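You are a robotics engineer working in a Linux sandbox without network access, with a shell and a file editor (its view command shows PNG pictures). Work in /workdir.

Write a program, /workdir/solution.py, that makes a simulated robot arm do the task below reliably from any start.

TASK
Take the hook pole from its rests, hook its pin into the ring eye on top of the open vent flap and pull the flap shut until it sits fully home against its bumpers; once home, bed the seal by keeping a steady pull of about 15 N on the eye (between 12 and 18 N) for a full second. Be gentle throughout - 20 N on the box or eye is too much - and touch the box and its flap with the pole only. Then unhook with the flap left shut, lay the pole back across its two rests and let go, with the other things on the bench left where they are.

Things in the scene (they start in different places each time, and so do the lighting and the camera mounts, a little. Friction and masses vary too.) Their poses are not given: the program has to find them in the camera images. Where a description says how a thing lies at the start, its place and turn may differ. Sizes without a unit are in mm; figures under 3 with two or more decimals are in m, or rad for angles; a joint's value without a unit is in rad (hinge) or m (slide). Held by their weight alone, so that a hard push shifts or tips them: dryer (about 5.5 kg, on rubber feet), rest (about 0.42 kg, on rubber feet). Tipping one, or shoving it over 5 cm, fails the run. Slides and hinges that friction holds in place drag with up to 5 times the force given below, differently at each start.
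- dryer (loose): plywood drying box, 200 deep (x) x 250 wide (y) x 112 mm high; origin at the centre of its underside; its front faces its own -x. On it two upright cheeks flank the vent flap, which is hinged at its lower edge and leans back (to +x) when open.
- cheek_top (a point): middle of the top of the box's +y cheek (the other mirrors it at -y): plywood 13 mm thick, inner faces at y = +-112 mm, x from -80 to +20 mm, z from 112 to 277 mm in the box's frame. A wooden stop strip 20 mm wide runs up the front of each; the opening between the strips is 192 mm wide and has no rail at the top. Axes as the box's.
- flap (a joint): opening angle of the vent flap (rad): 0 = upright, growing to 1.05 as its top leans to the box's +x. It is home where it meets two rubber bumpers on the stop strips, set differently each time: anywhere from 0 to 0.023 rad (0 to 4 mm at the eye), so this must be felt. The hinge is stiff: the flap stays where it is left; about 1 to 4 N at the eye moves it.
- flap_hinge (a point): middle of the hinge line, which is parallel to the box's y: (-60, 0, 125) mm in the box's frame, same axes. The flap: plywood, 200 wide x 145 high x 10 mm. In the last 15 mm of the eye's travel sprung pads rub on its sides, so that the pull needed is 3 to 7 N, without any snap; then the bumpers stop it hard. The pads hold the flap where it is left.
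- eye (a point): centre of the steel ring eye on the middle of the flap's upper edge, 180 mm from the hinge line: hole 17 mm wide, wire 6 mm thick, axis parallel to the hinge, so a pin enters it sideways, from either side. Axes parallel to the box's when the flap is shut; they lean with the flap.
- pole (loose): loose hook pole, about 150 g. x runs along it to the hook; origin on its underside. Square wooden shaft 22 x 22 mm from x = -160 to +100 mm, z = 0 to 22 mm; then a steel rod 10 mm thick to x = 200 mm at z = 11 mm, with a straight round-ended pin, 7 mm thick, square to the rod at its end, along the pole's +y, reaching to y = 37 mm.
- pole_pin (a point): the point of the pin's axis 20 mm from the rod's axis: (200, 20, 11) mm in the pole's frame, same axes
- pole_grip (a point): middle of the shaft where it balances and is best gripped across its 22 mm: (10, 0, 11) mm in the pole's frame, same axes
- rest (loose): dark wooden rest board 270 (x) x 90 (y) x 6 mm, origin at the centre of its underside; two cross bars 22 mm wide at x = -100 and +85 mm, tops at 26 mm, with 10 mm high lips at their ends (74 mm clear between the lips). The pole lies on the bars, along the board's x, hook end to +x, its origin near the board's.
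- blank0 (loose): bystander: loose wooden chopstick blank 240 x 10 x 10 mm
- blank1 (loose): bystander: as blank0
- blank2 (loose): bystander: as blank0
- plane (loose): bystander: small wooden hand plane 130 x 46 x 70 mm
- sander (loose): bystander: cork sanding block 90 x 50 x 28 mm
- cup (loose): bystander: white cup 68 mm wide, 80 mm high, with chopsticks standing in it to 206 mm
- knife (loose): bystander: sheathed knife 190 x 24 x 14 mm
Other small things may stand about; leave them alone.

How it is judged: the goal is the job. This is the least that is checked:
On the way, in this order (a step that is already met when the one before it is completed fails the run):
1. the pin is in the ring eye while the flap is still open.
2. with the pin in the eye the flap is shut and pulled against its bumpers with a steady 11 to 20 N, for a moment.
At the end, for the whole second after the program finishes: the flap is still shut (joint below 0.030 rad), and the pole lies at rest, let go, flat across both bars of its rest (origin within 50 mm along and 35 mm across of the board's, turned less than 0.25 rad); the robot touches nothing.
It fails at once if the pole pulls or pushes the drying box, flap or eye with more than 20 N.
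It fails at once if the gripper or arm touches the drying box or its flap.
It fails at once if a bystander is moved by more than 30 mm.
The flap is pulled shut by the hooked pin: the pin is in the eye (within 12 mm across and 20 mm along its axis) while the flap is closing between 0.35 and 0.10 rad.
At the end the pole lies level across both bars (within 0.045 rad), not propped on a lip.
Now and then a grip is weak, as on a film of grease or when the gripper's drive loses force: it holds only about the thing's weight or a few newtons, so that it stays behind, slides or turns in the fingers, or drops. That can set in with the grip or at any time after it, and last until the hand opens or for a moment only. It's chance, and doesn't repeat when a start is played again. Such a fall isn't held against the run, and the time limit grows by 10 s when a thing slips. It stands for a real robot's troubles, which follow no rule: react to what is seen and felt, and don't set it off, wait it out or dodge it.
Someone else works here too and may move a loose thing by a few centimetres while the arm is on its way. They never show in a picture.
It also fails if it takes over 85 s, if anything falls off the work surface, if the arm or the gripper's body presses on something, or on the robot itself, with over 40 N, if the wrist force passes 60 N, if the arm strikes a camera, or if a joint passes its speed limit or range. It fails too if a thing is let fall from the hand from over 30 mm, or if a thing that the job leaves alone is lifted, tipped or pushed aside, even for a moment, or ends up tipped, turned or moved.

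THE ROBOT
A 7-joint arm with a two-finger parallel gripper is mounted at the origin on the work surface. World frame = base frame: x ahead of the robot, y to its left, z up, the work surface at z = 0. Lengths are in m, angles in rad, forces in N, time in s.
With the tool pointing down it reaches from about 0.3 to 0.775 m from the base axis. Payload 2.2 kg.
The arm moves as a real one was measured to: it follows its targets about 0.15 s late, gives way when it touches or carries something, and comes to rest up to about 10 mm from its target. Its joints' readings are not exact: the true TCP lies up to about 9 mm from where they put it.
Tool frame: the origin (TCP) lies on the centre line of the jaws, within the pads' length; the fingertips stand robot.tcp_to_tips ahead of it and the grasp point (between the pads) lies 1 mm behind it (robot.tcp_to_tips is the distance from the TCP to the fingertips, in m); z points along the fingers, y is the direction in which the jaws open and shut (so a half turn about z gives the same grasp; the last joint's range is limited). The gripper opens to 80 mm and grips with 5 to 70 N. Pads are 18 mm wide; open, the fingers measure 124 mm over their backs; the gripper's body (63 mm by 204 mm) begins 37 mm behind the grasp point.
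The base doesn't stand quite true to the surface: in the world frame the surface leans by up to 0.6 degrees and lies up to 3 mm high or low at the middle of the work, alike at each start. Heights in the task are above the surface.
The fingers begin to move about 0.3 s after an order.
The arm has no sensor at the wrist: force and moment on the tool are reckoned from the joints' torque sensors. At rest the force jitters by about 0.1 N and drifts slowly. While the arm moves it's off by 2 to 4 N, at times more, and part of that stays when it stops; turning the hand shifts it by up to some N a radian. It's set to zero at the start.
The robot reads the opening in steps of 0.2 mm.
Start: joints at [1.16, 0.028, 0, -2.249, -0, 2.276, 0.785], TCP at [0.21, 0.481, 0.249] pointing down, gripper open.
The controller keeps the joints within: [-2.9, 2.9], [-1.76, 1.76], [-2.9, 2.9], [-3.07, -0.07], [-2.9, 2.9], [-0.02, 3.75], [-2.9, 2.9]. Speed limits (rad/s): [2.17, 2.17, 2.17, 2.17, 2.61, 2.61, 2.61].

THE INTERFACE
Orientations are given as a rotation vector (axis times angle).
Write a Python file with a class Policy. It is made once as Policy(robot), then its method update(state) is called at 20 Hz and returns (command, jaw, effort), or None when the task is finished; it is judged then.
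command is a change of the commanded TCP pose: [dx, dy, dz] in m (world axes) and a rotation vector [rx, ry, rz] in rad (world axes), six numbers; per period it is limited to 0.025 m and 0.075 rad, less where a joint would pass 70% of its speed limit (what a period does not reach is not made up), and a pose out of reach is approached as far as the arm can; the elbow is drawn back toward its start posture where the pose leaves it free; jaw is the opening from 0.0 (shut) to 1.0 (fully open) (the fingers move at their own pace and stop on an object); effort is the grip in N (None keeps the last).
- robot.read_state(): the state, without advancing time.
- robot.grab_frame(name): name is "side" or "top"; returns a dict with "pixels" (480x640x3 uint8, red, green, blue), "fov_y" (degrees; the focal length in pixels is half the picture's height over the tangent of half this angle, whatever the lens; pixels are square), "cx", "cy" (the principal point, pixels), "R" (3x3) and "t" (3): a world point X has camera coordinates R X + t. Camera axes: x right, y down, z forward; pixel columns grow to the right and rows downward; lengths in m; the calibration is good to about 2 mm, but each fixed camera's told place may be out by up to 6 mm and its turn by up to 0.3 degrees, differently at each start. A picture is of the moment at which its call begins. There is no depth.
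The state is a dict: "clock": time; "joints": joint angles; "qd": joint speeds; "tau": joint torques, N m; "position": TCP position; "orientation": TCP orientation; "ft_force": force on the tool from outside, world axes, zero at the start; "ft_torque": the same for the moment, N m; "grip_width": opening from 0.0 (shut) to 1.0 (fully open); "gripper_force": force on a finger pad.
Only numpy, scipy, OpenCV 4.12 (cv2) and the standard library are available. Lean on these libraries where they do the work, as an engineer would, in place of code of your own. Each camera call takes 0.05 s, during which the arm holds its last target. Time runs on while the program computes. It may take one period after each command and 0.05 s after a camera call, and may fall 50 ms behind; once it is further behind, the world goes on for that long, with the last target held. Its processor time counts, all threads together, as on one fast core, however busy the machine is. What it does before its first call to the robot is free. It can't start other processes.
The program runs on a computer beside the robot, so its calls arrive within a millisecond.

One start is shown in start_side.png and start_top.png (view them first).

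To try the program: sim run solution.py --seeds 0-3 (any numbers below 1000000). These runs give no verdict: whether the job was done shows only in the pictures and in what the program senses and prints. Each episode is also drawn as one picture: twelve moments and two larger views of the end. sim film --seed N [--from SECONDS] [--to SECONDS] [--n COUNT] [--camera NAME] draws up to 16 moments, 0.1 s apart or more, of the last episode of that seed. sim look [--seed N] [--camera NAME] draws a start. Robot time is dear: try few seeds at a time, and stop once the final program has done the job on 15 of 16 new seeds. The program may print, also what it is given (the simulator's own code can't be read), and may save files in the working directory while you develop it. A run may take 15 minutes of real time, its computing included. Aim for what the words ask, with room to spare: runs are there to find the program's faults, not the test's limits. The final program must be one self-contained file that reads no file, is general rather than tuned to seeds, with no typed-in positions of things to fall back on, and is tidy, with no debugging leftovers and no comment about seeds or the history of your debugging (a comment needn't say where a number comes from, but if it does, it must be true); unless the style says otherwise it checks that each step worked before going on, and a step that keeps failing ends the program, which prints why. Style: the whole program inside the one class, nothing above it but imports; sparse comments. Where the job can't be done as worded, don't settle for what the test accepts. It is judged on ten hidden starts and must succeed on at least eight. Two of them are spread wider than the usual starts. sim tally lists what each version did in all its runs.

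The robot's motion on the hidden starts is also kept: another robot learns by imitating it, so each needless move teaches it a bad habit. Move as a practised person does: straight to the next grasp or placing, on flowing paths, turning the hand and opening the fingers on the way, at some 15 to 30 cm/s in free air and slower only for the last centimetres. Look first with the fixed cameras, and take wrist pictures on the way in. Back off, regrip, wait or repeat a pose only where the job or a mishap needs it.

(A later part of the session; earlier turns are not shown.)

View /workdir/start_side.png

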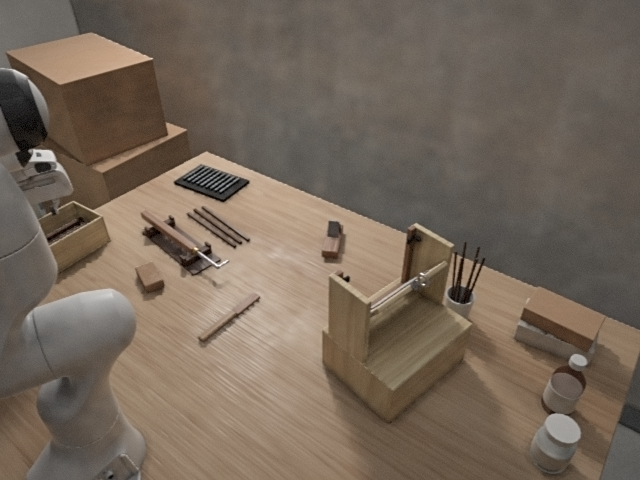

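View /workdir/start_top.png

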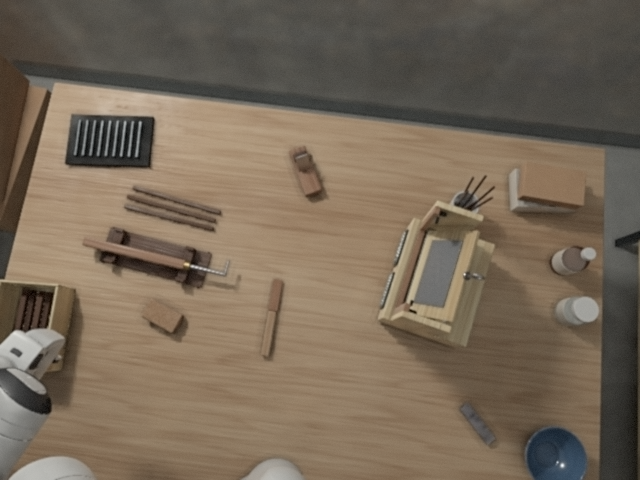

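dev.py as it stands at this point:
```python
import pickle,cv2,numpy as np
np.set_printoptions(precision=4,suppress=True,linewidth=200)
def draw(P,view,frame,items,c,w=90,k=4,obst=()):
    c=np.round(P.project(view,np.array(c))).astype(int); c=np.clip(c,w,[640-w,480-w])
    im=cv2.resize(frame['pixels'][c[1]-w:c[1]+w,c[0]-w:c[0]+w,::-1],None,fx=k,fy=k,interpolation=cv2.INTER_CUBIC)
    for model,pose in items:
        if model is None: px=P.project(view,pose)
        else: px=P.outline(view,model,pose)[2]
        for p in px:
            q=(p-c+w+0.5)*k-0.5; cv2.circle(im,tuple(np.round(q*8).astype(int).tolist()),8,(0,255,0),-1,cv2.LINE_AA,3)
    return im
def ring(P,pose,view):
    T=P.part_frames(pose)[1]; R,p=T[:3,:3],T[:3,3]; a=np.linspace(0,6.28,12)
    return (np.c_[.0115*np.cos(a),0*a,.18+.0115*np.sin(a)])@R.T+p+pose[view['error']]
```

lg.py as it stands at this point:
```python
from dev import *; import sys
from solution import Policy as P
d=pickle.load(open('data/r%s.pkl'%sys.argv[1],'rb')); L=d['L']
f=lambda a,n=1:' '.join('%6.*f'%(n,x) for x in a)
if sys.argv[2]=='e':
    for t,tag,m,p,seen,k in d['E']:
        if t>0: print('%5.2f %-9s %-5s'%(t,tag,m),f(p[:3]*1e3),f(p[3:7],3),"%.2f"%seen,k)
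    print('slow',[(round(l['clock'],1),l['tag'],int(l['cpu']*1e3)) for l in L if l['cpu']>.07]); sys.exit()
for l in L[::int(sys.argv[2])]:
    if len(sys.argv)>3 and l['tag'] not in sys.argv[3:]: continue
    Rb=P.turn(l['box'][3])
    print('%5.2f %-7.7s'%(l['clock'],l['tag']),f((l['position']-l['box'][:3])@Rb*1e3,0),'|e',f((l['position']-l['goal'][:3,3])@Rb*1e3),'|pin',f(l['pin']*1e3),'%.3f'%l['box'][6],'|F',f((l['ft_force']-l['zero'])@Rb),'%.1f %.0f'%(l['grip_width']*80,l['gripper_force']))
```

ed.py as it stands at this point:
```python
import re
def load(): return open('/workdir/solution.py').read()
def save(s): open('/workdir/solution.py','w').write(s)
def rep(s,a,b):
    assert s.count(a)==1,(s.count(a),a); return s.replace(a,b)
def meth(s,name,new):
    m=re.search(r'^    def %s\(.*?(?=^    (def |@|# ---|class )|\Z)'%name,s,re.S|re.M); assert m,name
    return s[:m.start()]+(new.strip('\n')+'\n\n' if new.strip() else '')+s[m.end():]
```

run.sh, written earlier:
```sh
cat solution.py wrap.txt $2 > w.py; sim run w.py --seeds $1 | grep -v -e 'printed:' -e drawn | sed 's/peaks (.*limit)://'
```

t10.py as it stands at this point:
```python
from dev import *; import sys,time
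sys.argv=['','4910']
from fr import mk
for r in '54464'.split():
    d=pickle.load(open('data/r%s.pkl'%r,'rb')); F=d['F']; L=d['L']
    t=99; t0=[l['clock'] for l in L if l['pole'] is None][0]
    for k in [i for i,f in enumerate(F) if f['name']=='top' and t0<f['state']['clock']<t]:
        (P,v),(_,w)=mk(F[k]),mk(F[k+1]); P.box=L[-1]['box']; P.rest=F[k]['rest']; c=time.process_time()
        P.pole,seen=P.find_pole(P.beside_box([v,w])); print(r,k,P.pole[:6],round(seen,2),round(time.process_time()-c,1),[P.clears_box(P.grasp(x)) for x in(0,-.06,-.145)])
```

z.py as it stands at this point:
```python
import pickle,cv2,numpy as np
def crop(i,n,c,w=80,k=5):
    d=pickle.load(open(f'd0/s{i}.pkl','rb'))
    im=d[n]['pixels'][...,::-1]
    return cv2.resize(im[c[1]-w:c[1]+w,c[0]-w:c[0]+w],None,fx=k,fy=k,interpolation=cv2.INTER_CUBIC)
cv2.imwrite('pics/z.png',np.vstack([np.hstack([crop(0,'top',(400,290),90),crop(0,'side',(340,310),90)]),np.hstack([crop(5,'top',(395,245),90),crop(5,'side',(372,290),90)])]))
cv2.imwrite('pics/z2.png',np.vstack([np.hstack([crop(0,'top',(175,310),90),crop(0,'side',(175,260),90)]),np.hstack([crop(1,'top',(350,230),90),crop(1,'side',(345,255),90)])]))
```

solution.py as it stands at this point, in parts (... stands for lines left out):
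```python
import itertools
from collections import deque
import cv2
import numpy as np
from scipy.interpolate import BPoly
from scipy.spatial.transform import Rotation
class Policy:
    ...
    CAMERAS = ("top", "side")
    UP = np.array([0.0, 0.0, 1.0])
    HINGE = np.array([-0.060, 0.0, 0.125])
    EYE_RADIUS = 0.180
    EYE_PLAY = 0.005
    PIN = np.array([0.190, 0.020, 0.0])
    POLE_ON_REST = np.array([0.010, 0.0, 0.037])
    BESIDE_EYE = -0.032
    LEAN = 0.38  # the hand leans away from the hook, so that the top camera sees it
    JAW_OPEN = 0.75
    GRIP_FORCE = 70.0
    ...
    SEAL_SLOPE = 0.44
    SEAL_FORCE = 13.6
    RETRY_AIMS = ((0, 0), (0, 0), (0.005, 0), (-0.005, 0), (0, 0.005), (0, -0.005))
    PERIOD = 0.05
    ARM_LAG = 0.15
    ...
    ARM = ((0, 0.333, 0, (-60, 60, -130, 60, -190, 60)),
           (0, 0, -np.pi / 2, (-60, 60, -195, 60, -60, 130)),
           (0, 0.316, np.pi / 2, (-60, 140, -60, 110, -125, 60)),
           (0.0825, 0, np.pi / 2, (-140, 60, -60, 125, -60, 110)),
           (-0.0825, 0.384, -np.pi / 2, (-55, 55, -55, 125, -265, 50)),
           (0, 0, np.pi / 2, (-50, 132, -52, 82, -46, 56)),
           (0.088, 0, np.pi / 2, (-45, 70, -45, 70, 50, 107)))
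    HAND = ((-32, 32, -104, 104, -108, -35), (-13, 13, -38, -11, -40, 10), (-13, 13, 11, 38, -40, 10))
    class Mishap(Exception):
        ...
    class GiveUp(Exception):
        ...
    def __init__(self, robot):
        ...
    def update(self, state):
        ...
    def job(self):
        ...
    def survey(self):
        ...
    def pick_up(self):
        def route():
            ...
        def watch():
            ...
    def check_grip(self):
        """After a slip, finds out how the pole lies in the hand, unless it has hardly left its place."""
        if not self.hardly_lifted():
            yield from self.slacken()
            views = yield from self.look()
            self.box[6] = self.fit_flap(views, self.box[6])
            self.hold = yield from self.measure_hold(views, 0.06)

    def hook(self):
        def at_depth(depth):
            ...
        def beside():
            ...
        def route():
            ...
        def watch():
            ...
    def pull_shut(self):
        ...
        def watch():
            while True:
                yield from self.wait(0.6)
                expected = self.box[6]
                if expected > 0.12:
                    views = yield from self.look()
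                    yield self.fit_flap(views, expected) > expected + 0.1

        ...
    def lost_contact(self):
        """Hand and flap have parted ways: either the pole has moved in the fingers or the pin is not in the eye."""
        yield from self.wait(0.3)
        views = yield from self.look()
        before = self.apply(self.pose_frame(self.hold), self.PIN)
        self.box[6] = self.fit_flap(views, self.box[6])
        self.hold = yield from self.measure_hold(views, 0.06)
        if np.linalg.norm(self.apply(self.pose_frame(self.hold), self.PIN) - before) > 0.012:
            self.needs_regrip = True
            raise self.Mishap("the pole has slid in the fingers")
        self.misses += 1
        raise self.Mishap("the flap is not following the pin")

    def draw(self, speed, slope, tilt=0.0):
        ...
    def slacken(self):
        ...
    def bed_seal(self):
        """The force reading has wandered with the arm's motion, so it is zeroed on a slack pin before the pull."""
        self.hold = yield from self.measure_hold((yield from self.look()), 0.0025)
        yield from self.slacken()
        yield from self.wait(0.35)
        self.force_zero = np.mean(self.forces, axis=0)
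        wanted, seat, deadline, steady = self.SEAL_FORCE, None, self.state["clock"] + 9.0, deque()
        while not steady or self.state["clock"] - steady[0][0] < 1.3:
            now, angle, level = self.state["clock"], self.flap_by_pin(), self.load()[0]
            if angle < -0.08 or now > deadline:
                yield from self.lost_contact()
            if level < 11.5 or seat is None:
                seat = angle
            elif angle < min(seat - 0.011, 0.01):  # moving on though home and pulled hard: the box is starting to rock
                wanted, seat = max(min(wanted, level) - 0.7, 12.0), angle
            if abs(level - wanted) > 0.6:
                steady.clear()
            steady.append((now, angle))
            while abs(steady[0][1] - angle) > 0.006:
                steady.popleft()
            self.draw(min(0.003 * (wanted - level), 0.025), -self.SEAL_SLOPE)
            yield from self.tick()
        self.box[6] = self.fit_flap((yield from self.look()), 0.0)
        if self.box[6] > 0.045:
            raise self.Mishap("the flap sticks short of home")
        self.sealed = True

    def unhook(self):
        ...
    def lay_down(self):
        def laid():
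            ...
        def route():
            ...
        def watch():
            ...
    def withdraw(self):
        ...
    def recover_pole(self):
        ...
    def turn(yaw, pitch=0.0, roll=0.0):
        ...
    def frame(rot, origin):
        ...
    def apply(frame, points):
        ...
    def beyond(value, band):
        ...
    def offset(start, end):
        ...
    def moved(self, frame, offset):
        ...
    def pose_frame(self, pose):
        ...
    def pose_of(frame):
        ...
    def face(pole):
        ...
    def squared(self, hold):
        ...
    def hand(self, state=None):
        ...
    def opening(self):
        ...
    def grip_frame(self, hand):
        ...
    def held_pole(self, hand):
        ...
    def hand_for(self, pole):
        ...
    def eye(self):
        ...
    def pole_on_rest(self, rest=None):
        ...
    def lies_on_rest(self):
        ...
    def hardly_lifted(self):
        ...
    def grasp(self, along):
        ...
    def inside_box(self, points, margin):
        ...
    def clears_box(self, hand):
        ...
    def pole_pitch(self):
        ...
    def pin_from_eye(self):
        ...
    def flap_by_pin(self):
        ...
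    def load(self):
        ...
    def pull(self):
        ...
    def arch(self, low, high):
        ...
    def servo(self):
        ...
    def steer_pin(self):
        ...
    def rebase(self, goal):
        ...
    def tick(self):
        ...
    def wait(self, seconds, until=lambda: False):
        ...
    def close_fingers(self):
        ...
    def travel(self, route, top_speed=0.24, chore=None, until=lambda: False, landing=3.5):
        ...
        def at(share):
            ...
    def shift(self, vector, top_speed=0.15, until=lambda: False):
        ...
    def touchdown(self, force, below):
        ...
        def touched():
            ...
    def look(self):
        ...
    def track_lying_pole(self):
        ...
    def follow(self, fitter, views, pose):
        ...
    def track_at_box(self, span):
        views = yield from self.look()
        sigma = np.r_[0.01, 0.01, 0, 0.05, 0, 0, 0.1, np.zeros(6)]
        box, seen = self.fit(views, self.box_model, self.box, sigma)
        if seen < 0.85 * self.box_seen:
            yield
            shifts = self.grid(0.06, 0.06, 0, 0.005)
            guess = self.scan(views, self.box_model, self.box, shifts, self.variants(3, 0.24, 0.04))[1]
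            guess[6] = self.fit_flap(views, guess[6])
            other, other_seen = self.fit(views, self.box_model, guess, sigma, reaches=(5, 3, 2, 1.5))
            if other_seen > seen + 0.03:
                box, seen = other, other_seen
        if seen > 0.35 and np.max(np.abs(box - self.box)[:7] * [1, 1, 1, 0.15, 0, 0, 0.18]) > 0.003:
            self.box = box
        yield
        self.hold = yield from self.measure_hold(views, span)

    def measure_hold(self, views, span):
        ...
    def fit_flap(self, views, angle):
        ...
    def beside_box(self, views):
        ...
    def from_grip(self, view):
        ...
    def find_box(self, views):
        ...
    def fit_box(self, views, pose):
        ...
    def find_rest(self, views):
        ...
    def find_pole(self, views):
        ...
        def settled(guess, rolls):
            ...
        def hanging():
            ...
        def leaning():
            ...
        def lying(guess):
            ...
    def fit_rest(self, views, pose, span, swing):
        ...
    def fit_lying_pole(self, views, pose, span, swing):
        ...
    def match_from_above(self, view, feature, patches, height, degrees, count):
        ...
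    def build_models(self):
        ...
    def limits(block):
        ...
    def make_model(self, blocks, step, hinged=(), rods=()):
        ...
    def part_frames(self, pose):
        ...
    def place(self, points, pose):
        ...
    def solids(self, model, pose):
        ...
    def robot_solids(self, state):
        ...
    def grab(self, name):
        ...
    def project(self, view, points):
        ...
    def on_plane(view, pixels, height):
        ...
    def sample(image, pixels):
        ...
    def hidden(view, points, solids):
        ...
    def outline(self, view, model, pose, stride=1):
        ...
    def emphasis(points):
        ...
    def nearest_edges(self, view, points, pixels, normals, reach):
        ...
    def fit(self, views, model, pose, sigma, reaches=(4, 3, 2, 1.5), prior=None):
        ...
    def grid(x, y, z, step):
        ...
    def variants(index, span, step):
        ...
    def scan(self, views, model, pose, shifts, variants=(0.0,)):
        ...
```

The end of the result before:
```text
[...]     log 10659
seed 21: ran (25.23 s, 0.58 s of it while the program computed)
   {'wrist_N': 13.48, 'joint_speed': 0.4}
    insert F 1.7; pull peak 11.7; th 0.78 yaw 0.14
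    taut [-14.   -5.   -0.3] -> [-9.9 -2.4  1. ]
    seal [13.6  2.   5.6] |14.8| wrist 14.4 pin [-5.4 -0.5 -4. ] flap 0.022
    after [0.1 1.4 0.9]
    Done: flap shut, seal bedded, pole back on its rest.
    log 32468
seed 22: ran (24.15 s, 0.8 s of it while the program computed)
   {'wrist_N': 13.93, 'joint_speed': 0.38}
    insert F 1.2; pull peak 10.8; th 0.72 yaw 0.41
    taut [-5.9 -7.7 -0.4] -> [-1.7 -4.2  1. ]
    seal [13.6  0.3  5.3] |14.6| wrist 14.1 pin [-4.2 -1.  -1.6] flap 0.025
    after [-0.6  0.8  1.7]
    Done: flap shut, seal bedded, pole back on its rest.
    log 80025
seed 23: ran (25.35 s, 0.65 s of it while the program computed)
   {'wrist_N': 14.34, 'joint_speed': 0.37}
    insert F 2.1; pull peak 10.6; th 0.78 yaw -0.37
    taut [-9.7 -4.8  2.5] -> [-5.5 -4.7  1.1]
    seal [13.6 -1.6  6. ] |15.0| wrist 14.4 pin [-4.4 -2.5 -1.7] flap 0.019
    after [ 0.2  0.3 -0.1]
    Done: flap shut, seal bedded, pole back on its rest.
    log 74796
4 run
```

```bash
cd /workdir && export OMP_NUM_THREADS=1; cat > sp.py <<'E'
from dev import *; import sys
im=np.full((4*220,1400,3),255,np.uint8)
for i,n in enumerate(sys.argv[1:]):
    L=pickle.load(open('data/r%s.pkl'%n,'rb'))['L']
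    t=np.array([l['clock'] for l in L]); P=np.array([l['position'] for l in L]); v=np.linalg.norm(np.diff(P,axis=0),axis=1)/np.diff(t)
    F=np.array([np.linalg.norm(l['ft_force']-l['zero']) for l in L])
    y=220*(i+1)-15
    for g in (0,.1,.2,.3): cv2.line(im,(0,int(y-g*600)),(1400,int(y-g*600)),(220,220,220))
    cv2.polylines(im,[np.int32(np.c_[t[1:]*52,y-v*600])],0,(200,0,0),1,16); cv2.polylines(im,[np.int32(np.c_[t*52,y-F*10])],0,(0,0,200),1,16)
    for k in range(1,len(L)):
        if L[k]['tag']!=L[k-1]['tag']: cv2.putText(im,L[k]['tag'],(int(t[k]*52),y-190),0,.4,(0,0,0)); cv2.line(im,(int(t[k]*52),y),(int(t[k]*52),y-185),(150,150,150))
cv2.imwrite('pics/z.png',im)
E
python3 sp.py 10659 32468 80025 74796; ls -t *.png */*.png | head -5
```

View /workdir/pics/z.png

```text
pics/z.png
pics/film_57_23.png
pics/film_57_22.png
pics/film_57_21.png
pics/film_57_20.png
```

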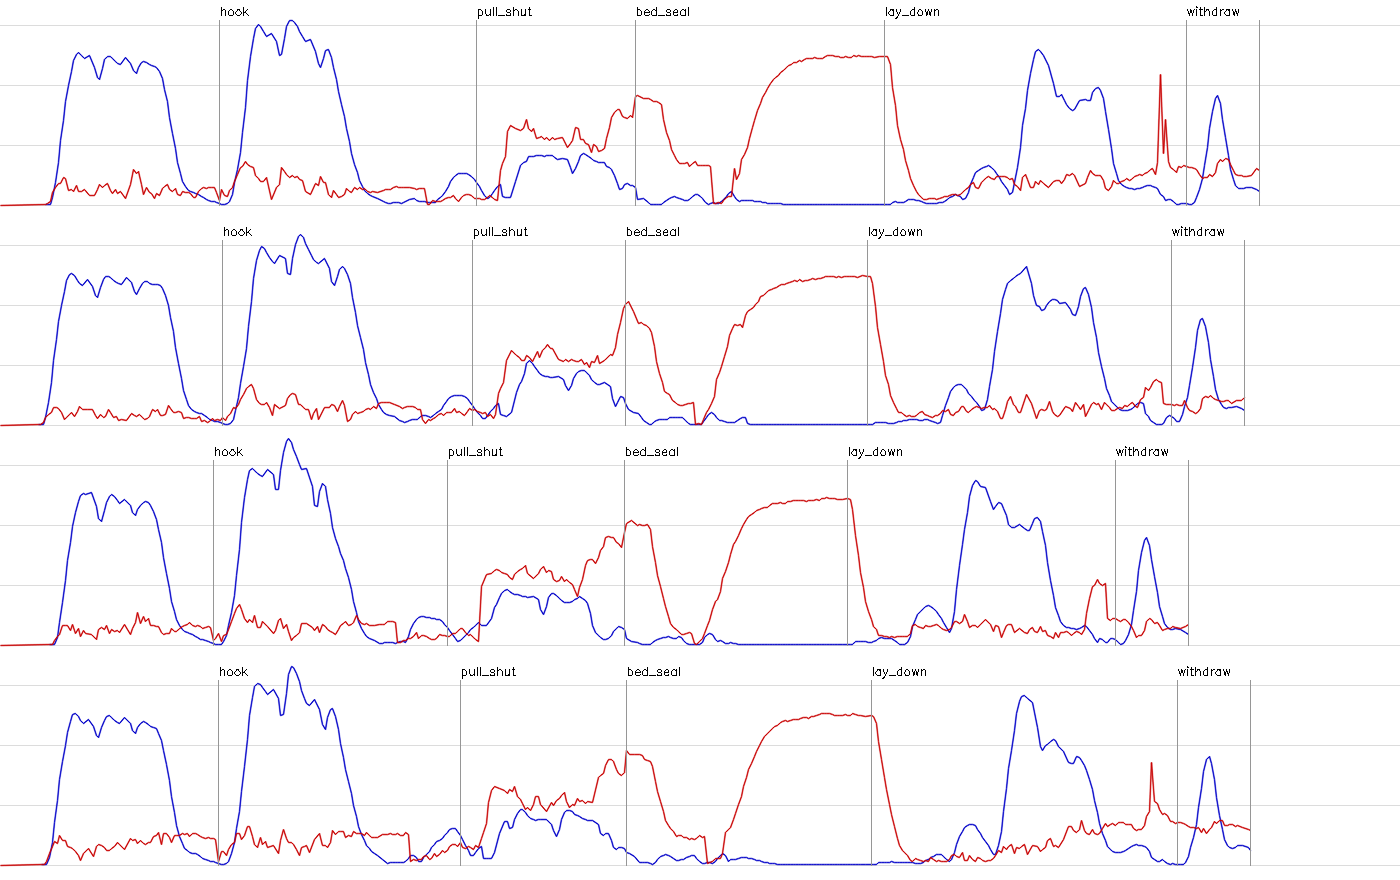

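```bash
cd /workdir && export OMP_NUM_THREADS=1; python3 lg.py 10659 1 | awk '$1>21.2 && $1<23.2'; python3 lg.py 10659 e | tail -12
```

View /workdir/pics/film_57_20.png

```text
21.22 lay_dow   -408    -42     82 |e    4.0  -13.8   21.8 |pin -168.0    7.8 -219.6 0.000 |F    1.3    0.8    2.0 21.2 70
21.27 lay_dow   -409    -42     75 |e    3.7  -14.5   17.1 |pin -168.6    7.8 -228.2 0.000 |F    1.1    0.5    1.1 21.2 70
21.32 lay_dow   -409    -43     68 |e    3.4  -14.8   13.4 |pin -169.2    8.0 -235.1 0.000 |F    0.7    0.1    1.3 21.2 70
21.37 lay_dow   -409    -42     64 |e    3.1  -14.6   10.9 |pin -169.7    8.6 -240.3 0.000 |F    1.4   -0.3    1.2 21.2 70
21.42 lay_dow   -410    -42     60 |e    2.8  -14.0    9.3 |pin -170.1    9.4 -244.0 0.000 |F    1.2   -0.4    2.0 21.2 70
21.47 lay_dow   -410    -41     58 |e    2.5  -13.2    8.3 |pin -170.4   10.3 -246.7 0.000 |F    1.1   -0.6    1.8 21.2 70
21.52 lay_dow   -410    -40     56 |e    2.3  -12.3    7.7 |pin -170.6   11.1 -248.8 0.000 |F    1.0   -0.5    1.9 21.2 70
21.57 lay_dow   -410    -39     54 |e    2.2  -11.6    7.2 |pin -170.7   11.7 -250.5 0.000 |F    0.9   -0.5    2.1 21.2 70
21.62 lay_dow   -411    -38     53 |e    2.1  -10.9    6.8 |pin -170.8   12.2 -252.0 0.000 |F    1.1   -0.3    2.2 21.2 70
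21.67 lay_dow   -411    -38     52 |e    2.0  -10.3    6.2 |pin -170.8   12.7 -253.4 0.000 |F    1.2   -0.7    2.2 21.2 70
21.72 lay_dow   -411    -37     51 |e    2.0   -9.6    6.2 |pin -170.8   13.1 -254.7 0.000 |F    1.1   -0.5    2.1 21.2 70
21.77 lay_dow   -411    -37     49 |e    1.9   -9.0    6.2 |pin -170.8   13.5 -256.1 0.000 |F    0.8   -0.4    2.4 21.2 70
21.82 lay_dow   -411    -36     48 |e    1.9   -8.3    6.3 |pin -170.8   14.0 -257.3 0.000 |F    0.9   -0.6    2.6 21.2 70
21.87 lay_dow   -411    -35     47 |e    1.8   -7.6    6.4 |pin -170.8   14.5 -258.6 0.000 |F    0.8   -0.5    2.8 21.2 70
21.92 lay_dow   -411    -35     46 |e    1.8   -7.0    6.4 |pin -170.8   14.9 -259.9 0.000 |F    1.3   -0.3    2.8 21.2 70
21.97 lay_dow   -411    -34     45 |e    1.7   -6.4    6.3 |pin -170.7   15.3 -261.4 0.000 |F    1.3   -0.3    2.6 21.2 70
22.02 lay_dow   -411    -33     43 |e    1.7   -5.8    6.1 |pin -170.7   15.7 -262.9 0.000 |F    1.5   -0.4    2.8 21.2 70
22.07 lay_dow   -411    -33     42 |e    1.6   -5.3    5.9 |pin -170.8   16.0 -264.6 0.000 |F    1.3   -0.3    2.9 21.2 70
22.12 lay_dow   -411    -32     40 |e    1.6   -4.8    5.6 |pin -170.8   16.3 -266.2 0.000 |F    1.4    0.0    3.2 21.2 70
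22.17 lay_dow   -411    -32     39 |e    1.5   -4.4    5.3 |pin -170.8   16.6 -267.7 0.000 |F    1.5   -0.1    3.4 21.2 70
22.22 lay_dow   -411    -32     37 |e    1.4   -4.0    5.1 |pin -170.9   16.9 -269.2 0.000 |F    1.0   -0.3    2.9 21.2 70
22.27 lay_dow   -411    -31     36 |e    1.2   -3.7    5.1 |pin -171.0   17.1 -270.5 0.000 |F    1.0   -0.6    4.1 21.2 70
22.32 lay_dow   -411    -31     35 |e    1.1   -3.3    0.0 |pin    0.0    0.0    0.0 0.000 |F    3.6   -3.7   12.0 21.2 70
22.37 lay_dow   -412    -30     35 |e    0.8   -2.8    0.2 |pin    0.0    0.0    0.0 0.000 |F    1.3   -0.7    5.0 21.2 70
22.42 lay_dow   -412    -30     35 |e    0.6   -2.5    0.1 |pin    0.0    0.0    0.0 0.000 |F    2.1   -2.0    8.0 21.2 70
22.47 lay_dow   -412    -30     35 |e    0.5   -2.1    0.3 |pin    0.0    0.0    0.0 0.000 |F    1.6   -0.6    4.0 21.2 70
22.52 lay_dow   -412    -29     36 |e    0.2   -1.8    0.6 |pin    0.0    0.0    0.0 0.000 |F    1.3   -0.6    3.5 21.2 70
22.57 lay_dow   -412    -29     36 |e    0.1   -1.7    0.8 |pin    0.0    0.0    0.0 0.000 |F    1.1   -0.2    3.4 21.2 70
22.62 lay_dow   -413    -29     36 |e    0.1   -1.7    0.9 |pin    0.0    0.0    0.0 0.000 |F    1.1   -0.2    3.1 21.2 70
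22.67 lay_dow   -413    -29     36 |e    0.0   -1.7    0.9 |pin    0.0    0.0    0.0 0.000 |F    1.1   -0.3    3.7 23.4 0
22.72 lay_dow   -413    -29     36 |e   -0.1   -1.7    1.0 |pin    0.0    0.0    0.0 0.000 |F    1.0   -0.3    3.6 27.4 0
22.77 lay_dow   -413    -29     36 |e   -0.2   -1.6    1.1 |pin    0.0    0.0    0.0 0.000 |F    1.3   -0.2    3.8 31.9 0
22.82 withdra   -413    -29     36 |e   -0.2   -1.6   -0.1 |pin    0.0    0.0    0.0 0.000 |F    1.1   -0.0    3.7 36.9 0
22.87 withdra   -413    -29     36 |e   -0.2   -1.6   -2.5 |pin    0.0    0.0    0.0 0.000 |F    1.1   -0.0    3.6 41.7 0
22.92 withdra   -413    -29     36 |e   -0.2   -1.6   -6.2 |pin    0.0    0.0    0.0 0.000 |F    1.1   -0.1    3.6 46.7 0
22.97 withdra   -413    -29     36 |e   -0.3   -1.5  -11.0 |pin    0.0    0.0    0.0 0.000 |F    1.2   -0.2    3.5 51.6 0
23.02 withdra   -413    -29     37 |e   -0.5   -1.0  -16.9 |pin    0.0    0.0    0.0 0.000 |F    1.1   -0.3    3.3 56.4 0
23.07 withdra   -414    -28     38 |e   -1.0   -0.1  -23.7 |pin    0.0    0.0    0.0 0.000 |F    1.3    0.0    2.8 58.8 0
23.12 withdra   -415    -26     39 |e   -1.9    1.4  -29.8 |pin    0.0    0.0    0.0 0.000 |F    1.5    0.1    2.1 59.5 0
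23.17 withdra   -416    -24     41 |e   -3.1    3.1  -34.8 |pin    0.0    0.0    0.0 0.000 |F    1.3    0.4    2.4 59.8 0
20.32 lay_down  pole    -5.0   -2.7    2.8  0.005  0.008 -0.000  0.000 0.62 24
20.37 lay_down  pole    -5.0   -2.7    2.8  0.005  0.008 -0.000  0.000 0.62 24
20.42 lay_down  pole    -5.2   -3.1    3.1  0.006  0.009  0.000  0.000 0.62 24
20.87 lay_down  rest   525.6  219.9    0.6  4.683  0.000  0.000  0.000 0.70 26
20.92 lay_down  pole    -4.1   -3.6   -1.6  0.004 -0.002 -0.001  0.000 0.60 26
20.97 lay_down  pole    -4.1   -3.9   -1.1  0.005  0.000 -0.001  0.000 0.61 26
21.02 lay_down  pole    -3.9   -4.4   -0.2  0.007  0.004 -0.001  0.000 0.60 26
24.17 withdraw  rest   525.9  219.2    0.7  4.678  0.000  0.000  0.000 0.66 28
24.22 withdraw  pole   522.6  206.0   37.9  4.687  0.000  0.000  0.000 0.74 28
24.22 withdraw  flap   475.7 -204.4   -0.1  4.516 -0.003  0.001  0.000 0.74 28
24.22 withdraw  flap   475.7 -204.4   -0.1  4.516 -0.003  0.001  0.000 0.74 28
slow [(0.0, 'pick_up', 785)]
```

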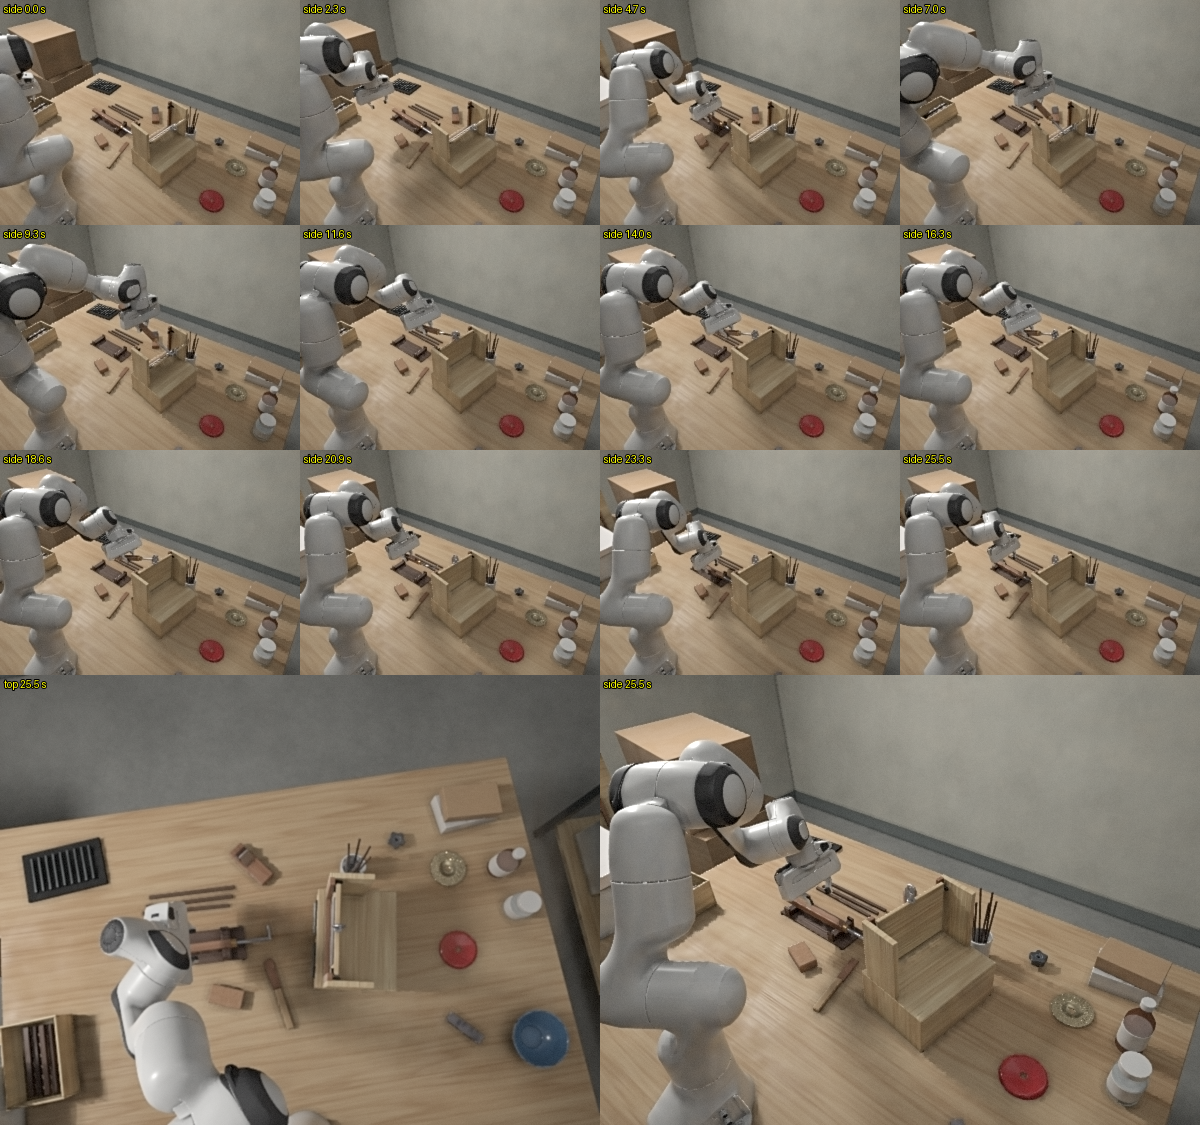

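```bash
cd /workdir && cat > inj3.txt <<'E'
    def inject(s,r):
        if not hasattr(s,'done'): s.done=set()
        k=int(abs(s.F[0]['shot']['t'][0])*1e6); g=1 if k==10659 else -1
        if s.tag=='pick_up' and s.progress>(.4 if g>0 else .05) and 1 not in s.done:
            s.done.add(1); d=np.zeros(13); d[[0,1,3]]=.035*g,.02,.12*g; s.rest=s.rest+d; s.pole=s.pole+d
        if s.tag=='hook' and s.state['clock']>5 and s.progress>(.05 if g>0 else .5) and 2 not in s.done:
            s.done.add(2); d=np.zeros(13); d[[0,1,3]]=.03*g,.025,-.1*g; s.box=s.box+d
        if s.tag=='lay_down' and 0.1<s.progress<.3 and not s.hooked and 3 not in s.done:
            s.done.add(3); d=np.zeros(13); d[[0,1,3]]=-.035*g,.02,.12; s.rest=s.rest+d
        return r
E
bash run.sh 20-21 inj3.txt; export OMP_NUM_THREADS=1; python3 lg.py 10659 e | grep -v 'pole  *-\?[0-9]\.' ;python3 lg.py 32468 e | grep -v 'pole  *-\?[0-9]\.'
```

```text
seed 20: ran (25.83 s, 1.18 s of it while the program computed)
   {'wrist_N': 13.88, 'joint_speed': 0.32}
    insert F 1.5; pull peak 11.0; th 0.69 yaw -0.19
    taut [-8.8 -4.9  0.8] -> [-4.7 -4.  -0.2]
    seal [13.6  0.1  6.1] |14.9| wrist 14.3 pin [-6.4 -1.6  1. ] flap -0.007
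    after [-0.7  2.4  0.7]
    Done: flap shut, seal bedded, pole back on its rest.
    log 10659
seed 21: ran (28.13 s, 1.08 s of it while the program computed)
   {'wrist_N': 14.27, 'joint_speed': 0.4}
    insert F 0.8; pull peak 10.4; th 0.78 yaw 0.14
    taut [-11.9  -5.5   3.5] -> [-8.  -2.7  1.6]
    seal [13.6  0.8  6.1] |14.9| wrist 14.4 pin [-3.5 -1.1 -1.5] flap 0.032
    after [ 0.2 -0.3 -0.2]
    Done: flap shut, seal bedded, pole back on its rest.
    log 32468
2 run
 1.83 pick_up   rest   525.8  220.0    0.6  4.681  0.000  0.000  0.000 0.66 4
 1.88 pick_up   pole   521.5  206.0   36.4  4.627 -0.001  0.000  0.000 0.73 4
 2.63 pick_up   rest   571.2  221.7   -0.1  4.779  0.000  0.000  0.000 0.33 6
 2.63 pick_up   rest   525.7  219.9    0.8  4.681  0.000  0.000  0.000 0.66 6
 2.78 pick_up   pole   515.3  195.2   36.6  4.755 -0.002  0.000  0.000 0.39 6
 2.78 pick_up   pole   521.8  205.8   36.1  4.627 -0.001  0.000  0.000 0.75 6
 5.83 hook      box    503.0 -181.2   -0.1  4.400 -0.003  0.001  0.722 0.24 8
 5.88 hook      flap   505.7 -179.4   -0.1  4.416 -0.003  0.001  0.792 0.33 8
 5.88 hook      flap   505.7 -179.4   -0.1  4.416 -0.003  0.001  0.837 0.38 8
 5.88 hook      box    476.0 -204.0    0.0  4.517 -0.003  0.001  0.776 0.55 8
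 6.87 hook      box    476.0 -204.0    0.0  4.517 -0.003  0.001  0.732 0.57 10
 8.17 hook      box    475.4 -204.7    0.0  4.518 -0.003  0.001  0.693 0.62 12
10.42 pull_shut flap   475.4 -204.7    0.0  4.518 -0.003  0.001  0.654 0.65 14
10.42 pull_shut flap   475.4 -204.7    0.0  4.518 -0.003  0.001  0.654 0.65 14
11.32 pull_shut flap   475.4 -204.7    0.0  4.518 -0.003  0.001  0.339 0.55 16
11.32 pull_shut flap   475.4 -204.7    0.0  4.518 -0.003  0.001  0.339 0.55 16
17.47 bed_seal  flap   475.4 -204.7    0.0  4.518 -0.003  0.001 -0.004 0.71 20
17.47 bed_seal  flap   475.4 -204.7    0.0  4.518 -0.003  0.001 -0.004 0.71 20
20.37 lay_down  rest   525.7  220.4    0.4  4.684  0.000  0.000  0.000 0.67 22
20.37 lay_down  rest   525.9  220.4    0.4  4.682  0.000  0.000  0.000 0.67 22
21.18 lay_down  rest   525.4  219.0    0.8  4.682  0.000  0.000  0.000 0.72 24
24.48 withdraw  rest   525.7  218.6    0.7  4.681  0.000  0.000  0.000 0.66 26
24.53 withdraw  pole   524.3  206.2   37.9  4.677  0.000  0.000  0.000 0.74 26
24.53 withdraw  flap   475.4 -204.7    0.0  4.518 -0.003  0.001 -0.002 0.73 26
24.53 withdraw  flap   475.4 -204.7    0.0  4.518 -0.003  0.001 -0.002 0.73 26
slow [(0.0, 'pick_up', 786), (2.6, 'pick_up', 148), (2.8, 'pick_up', 178), (5.9, 'hook', 177), (20.4, 'lay_down', 109)]
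 1.69 pick_up   rest   575.6  195.2   -0.0  4.739  0.000  0.000  0.000 0.40 4
 1.69 pick_up   rest   583.3  198.0    0.2  4.835  0.000  0.000  0.000 0.59 4
 1.84 pick_up   pole   594.4  189.9   36.6  4.680 -0.002  0.000  0.000 0.36 4
 1.84 pick_up   pole   588.1  197.5   36.4  4.795 -0.002  0.000  0.000 0.67 4
 2.74 pick_up   rest   583.2  197.4    0.3  4.834  0.000  0.000  0.000 0.58 6
 2.79 pick_up   pole   588.3  198.0   36.0  4.797 -0.002  0.000  0.000 0.69 6
 5.69 hook      box    451.8 -159.8   -1.4  4.856  0.002  0.002  0.780 0.67 8
 6.69 hook      box    422.0 -135.6   -1.4  4.950  0.002  0.002  0.795 0.21 10
 6.74 hook      flap   421.8 -134.8   -1.4  4.955  0.002  0.002  0.869 0.29 10
 6.74 hook      flap   421.8 -134.8   -1.4  4.955  0.002  0.002  1.048 0.30 10
 6.74 hook      box    452.0 -159.7   -1.4  4.858  0.002  0.002  1.011 0.50 10
 8.47 hook      box    452.2 -159.4   -1.4  4.857  0.002  0.002  0.952 0.51 12
 8.52 hook      flap   452.0 -159.7   -1.4  4.858  0.002  0.002  0.948 0.39 12
 8.52 hook      flap   452.0 -159.7   -1.4  4.858  0.002  0.002  0.783 0.70 12
 8.52 hook      box    451.8 -159.8   -1.4  4.856  0.002  0.002  0.781 0.62 12
 9.51 hook      box    451.8 -160.0   -1.4  4.857  0.002  0.002  0.782 0.64 14
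10.16 hook      box    451.8 -159.9   -1.4  4.857  0.002  0.002  0.783 0.64 16
10.66 hook      box    451.8 -159.9   -1.4  4.858  0.002  0.002  0.783 0.64 18
12.86 pull_shut flap   451.8 -159.8   -1.4  4.856  0.002  0.002  0.767 0.69 20
12.86 pull_shut flap   451.8 -159.8   -1.4  4.856  0.002  0.002  0.767 0.69 20
13.76 pull_shut flap   451.8 -159.8   -1.4  4.856  0.002  0.002  0.397 0.66 22
13.76 pull_shut flap   451.8 -159.8   -1.4  4.856  0.002  0.002  0.397 0.66 22
14.66 pull_shut flap   451.8 -159.8   -1.4  4.856  0.002  0.002  0.124 0.57 24
14.66 pull_shut flap   451.8 -159.8   -1.4  4.856  0.002  0.002  0.124 0.57 24
19.46 bed_seal  flap   451.8 -159.8   -1.4  4.856  0.002  0.002  0.024 0.73 28
19.46 bed_seal  flap   451.8 -159.8   -1.4  4.856  0.002  0.002  0.024 0.73 28
22.51 lay_down  rest   583.7  197.9    0.3  4.832  0.000  0.000  0.000 0.67 30
22.51 lay_down  rest   583.8  197.9    0.3  4.831  0.000  0.000  0.000 0.67 30
23.38 lay_down  rest   583.0  196.6    0.5  4.834  0.000  0.000  0.000 0.61 32
26.78 withdraw  rest   583.7  196.3    0.2  4.831  0.000  0.000  0.000 0.57 34
26.83 withdraw  pole   581.9  184.6   36.6  4.833  0.001  0.000  0.000 0.69 34
26.83 withdraw  flap   451.8 -159.8   -1.4  4.856  0.002  0.002  0.027 0.76 34
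26.83 withdraw  flap   451.8 -159.8   -1.4  4.856  0.002  0.002  0.027 0.76 34
slow [(0.0, 'pick_up', 589), (1.7, 'pick_up', 143), (1.8, 'pick_up', 190), (6.7, 'hook', 169), (8.5, 'hook', 134), (22.5, 'lay_down', 123)]
```

```bash
cd /workdir && python3 - <<'E'
from ed import *
s=load()
s=meth(s,'fit_flap','''
    def fit_flap(self, views, box):
        """The wide search can take the cheeks' edges for the flap's, so it has to beat a narrow one."""
        fits = []
        for span in (0.08, 0.3):
            angles = [v for v in self.variants(6, span, 0.02) if box[6] + v[6] > -0.03]
            start = self.scan(views, self.flap_model, box, np.zeros((1, 3)), angles)[1]
            fits.append(self.fit(views, self.flap_model, start, 0.05 * np.eye(13)[6], reaches=(2, 1.5)))
        return max(max(fits, key=lambda f: f[1])[0][6], 0.0)
''')
s=s.replace("self.fit_flap(views, self.box[6])","self.fit_flap(views, self.box)")
s=rep(s,"self.fit_flap((yield from self.look()), 0.0)","self.fit_flap((yield from self.look()), self.box)")
s=rep(s,"self.fit_flap(views, guess[6])","self.fit_flap(views, guess)")
s=rep(s,"self.fit_flap(views, expected) >","self.fit_flap(views, self.box) >")
s=rep(s,'''        self.hold = yield from self.measure_hold((yield from self.look()), 0.0025)
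''','''        self.hold = yield from self.measure_hold((yield from self.look()), 0.0025)
        self.box[6] = max(self.flap_by_pin(), 0.0)
''')
save(s)
E
grep -n fit_flap solution.py; bash run.sh 21 inj3.txt; export OMP_NUM_THREADS=1;python3 lg.py 32468 e | grep -v 'pole  *-\?[0-9]\.'
```

```text
168:            self.box[6] = self.fit_flap(views, self.box)
213:                    yield self.fit_flap(views, self.box) > expected + 0.1
237:        self.box[6] = self.fit_flap(views, self.box)
294:        self.box[6] = self.fit_flap((yield from self.look()), self.box)
351:        self.box[6] = self.fit_flap(views, self.box)
369:            self.box[6] = self.fit_flap(views, self.box)
634:            guess[6] = self.fit_flap(views, guess)
662:    def fit_flap(self, views, box):
seed 21: ran (33.5 s, 1.4 s of it while the program computed)
   {'wrist_N': 14.66, 'joint_speed': 0.41}
    5.2 s: the grip has gone weak
    taut [-231.5  208.2 -164.4] -> [-231.5  208.2 -164.4]
    insert F 0.6; pull peak 10.7; th 0.78 yaw 0.15
    taut [-4.9 -8.2  4.3] -> [-0.2 -4.9  5. ]
    seal [13.3 -2.1  5.6] |14.6| wrist 14.1 pin [-5.3 -1.1 -1. ] flap 0.021
    after [-0.9  0.3  0.2]
    Done: flap shut, seal bedded, pole back on its rest.
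    log 32468
1 run
 1.69 pick_up   rest   575.6  195.2   -0.0  4.739  0.000  0.000  0.000 0.40 4
 1.69 pick_up   rest   583.3  198.0    0.2  4.835  0.000  0.000  0.000 0.59 4
 1.85 pick_up   pole   594.4  189.9   36.6  4.680 -0.002  0.000  0.000 0.36 4
 1.85 pick_up   pole   588.1  197.5   36.4  4.795 -0.002  0.000  0.000 0.67 4
 2.77 pick_up   rest   583.1  197.4    0.4  4.834  0.000  0.000  0.000 0.58 6
 2.83 pick_up   pole   588.2  197.8   36.1  4.796 -0.002  0.000  0.000 0.70 6
 5.42 check_grip flap   451.8 -159.8   -1.4  4.855  0.002  0.002  0.780 0.78 8
 5.42 check_grip flap   451.8 -159.8   -1.4  4.855  0.002  0.002  0.780 0.78 8
 6.53 lay_down  rest   583.7  197.3    0.4  4.838  0.000  0.000  0.000 0.65 10
 6.53 lay_down  rest   583.5  197.0    0.5  4.834  0.000  0.000  0.000 0.68 10
 7.33 lay_down  rest   583.4  196.3    0.5  4.833  0.000  0.000  0.000 0.62 12
 9.47 pick_up   rest   584.0  195.9   -0.1  4.831  0.000  0.000  0.000 0.60 14
 9.53 pick_up   pole   584.6  186.0   36.9  4.827  0.000  0.000  0.000 0.67 14
 9.78 pick_up   rest   583.8  196.0    0.0  4.836  0.000  0.000  0.000 0.59 16
 9.82 pick_up   pole   585.0  186.6   36.7  4.827 -0.000  0.000  0.000 0.66 16
11.78 hook      box    451.8 -159.8   -1.4  4.855  0.002  0.002  0.780 0.67 18
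13.18 hook      box    422.3 -135.1   -1.4  4.952  0.002  0.002  0.795 0.21 20
13.22 hook      flap   451.3 -160.3   -1.4  4.875  0.002  0.002  0.777 0.72 20
13.22 hook      flap   451.3 -160.3   -1.4  4.875  0.002  0.002  0.777 0.72 20
13.22 hook      box    451.8 -160.1   -1.4  4.858  0.002  0.002  0.778 0.65 20
14.85 hook      box    451.8 -159.9   -1.4  4.857  0.002  0.002  0.781 0.64 22
15.40 hook      box    451.8 -159.8   -1.4  4.857  0.002  0.002  0.782 0.64 24
17.50 pull_shut flap   451.8 -160.1   -1.4  4.858  0.002  0.002  0.762 0.70 26
17.50 pull_shut flap   451.8 -160.1   -1.4  4.858  0.002  0.002  0.762 0.70 26
18.45 pull_shut flap   451.8 -160.1   -1.4  4.858  0.002  0.002  0.386 0.64 28
18.45 pull_shut flap   451.8 -160.1   -1.4  4.858  0.002  0.002  0.386 0.64 28
19.35 pull_shut flap   451.8 -160.1   -1.4  4.858  0.002  0.002  0.171 0.49 30
19.35 pull_shut flap   451.8 -160.1   -1.4  4.858  0.002  0.002  0.171 0.49 30
24.80 bed_seal  flap   451.8 -160.1   -1.4  4.858  0.002  0.002  0.022 0.73 34
24.80 bed_seal  flap   451.8 -160.1   -1.4  4.858  0.002  0.002  0.022 0.73 34
28.05 lay_down  rest   583.6  198.0    0.4  4.833  0.000  0.000  0.000 0.66 36
28.80 lay_down  rest   582.7  196.7    0.6  4.833  0.000  0.000  0.000 0.61 38
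32.15 withdraw  rest   583.5  196.9    0.1  4.834  0.000  0.000  0.000 0.59 40
32.20 withdraw  pole   580.2  185.9   36.7  4.826  0.001  0.000  0.000 0.70 40
32.20 withdraw  flap   451.8 -160.1   -1.4  4.858  0.002  0.002  0.025 0.77 40
32.20 withdraw  flap   451.8 -160.1   -1.4  4.858  0.002  0.002  0.025 0.77 40
slow [(0.0, 'pick_up', 574), (1.7, 'pick_up', 150), (1.9, 'pick_up', 205), (6.5, 'lay_down', 138), (12.0, 'hook', 371), (13.2, 'hook', 158)]
```

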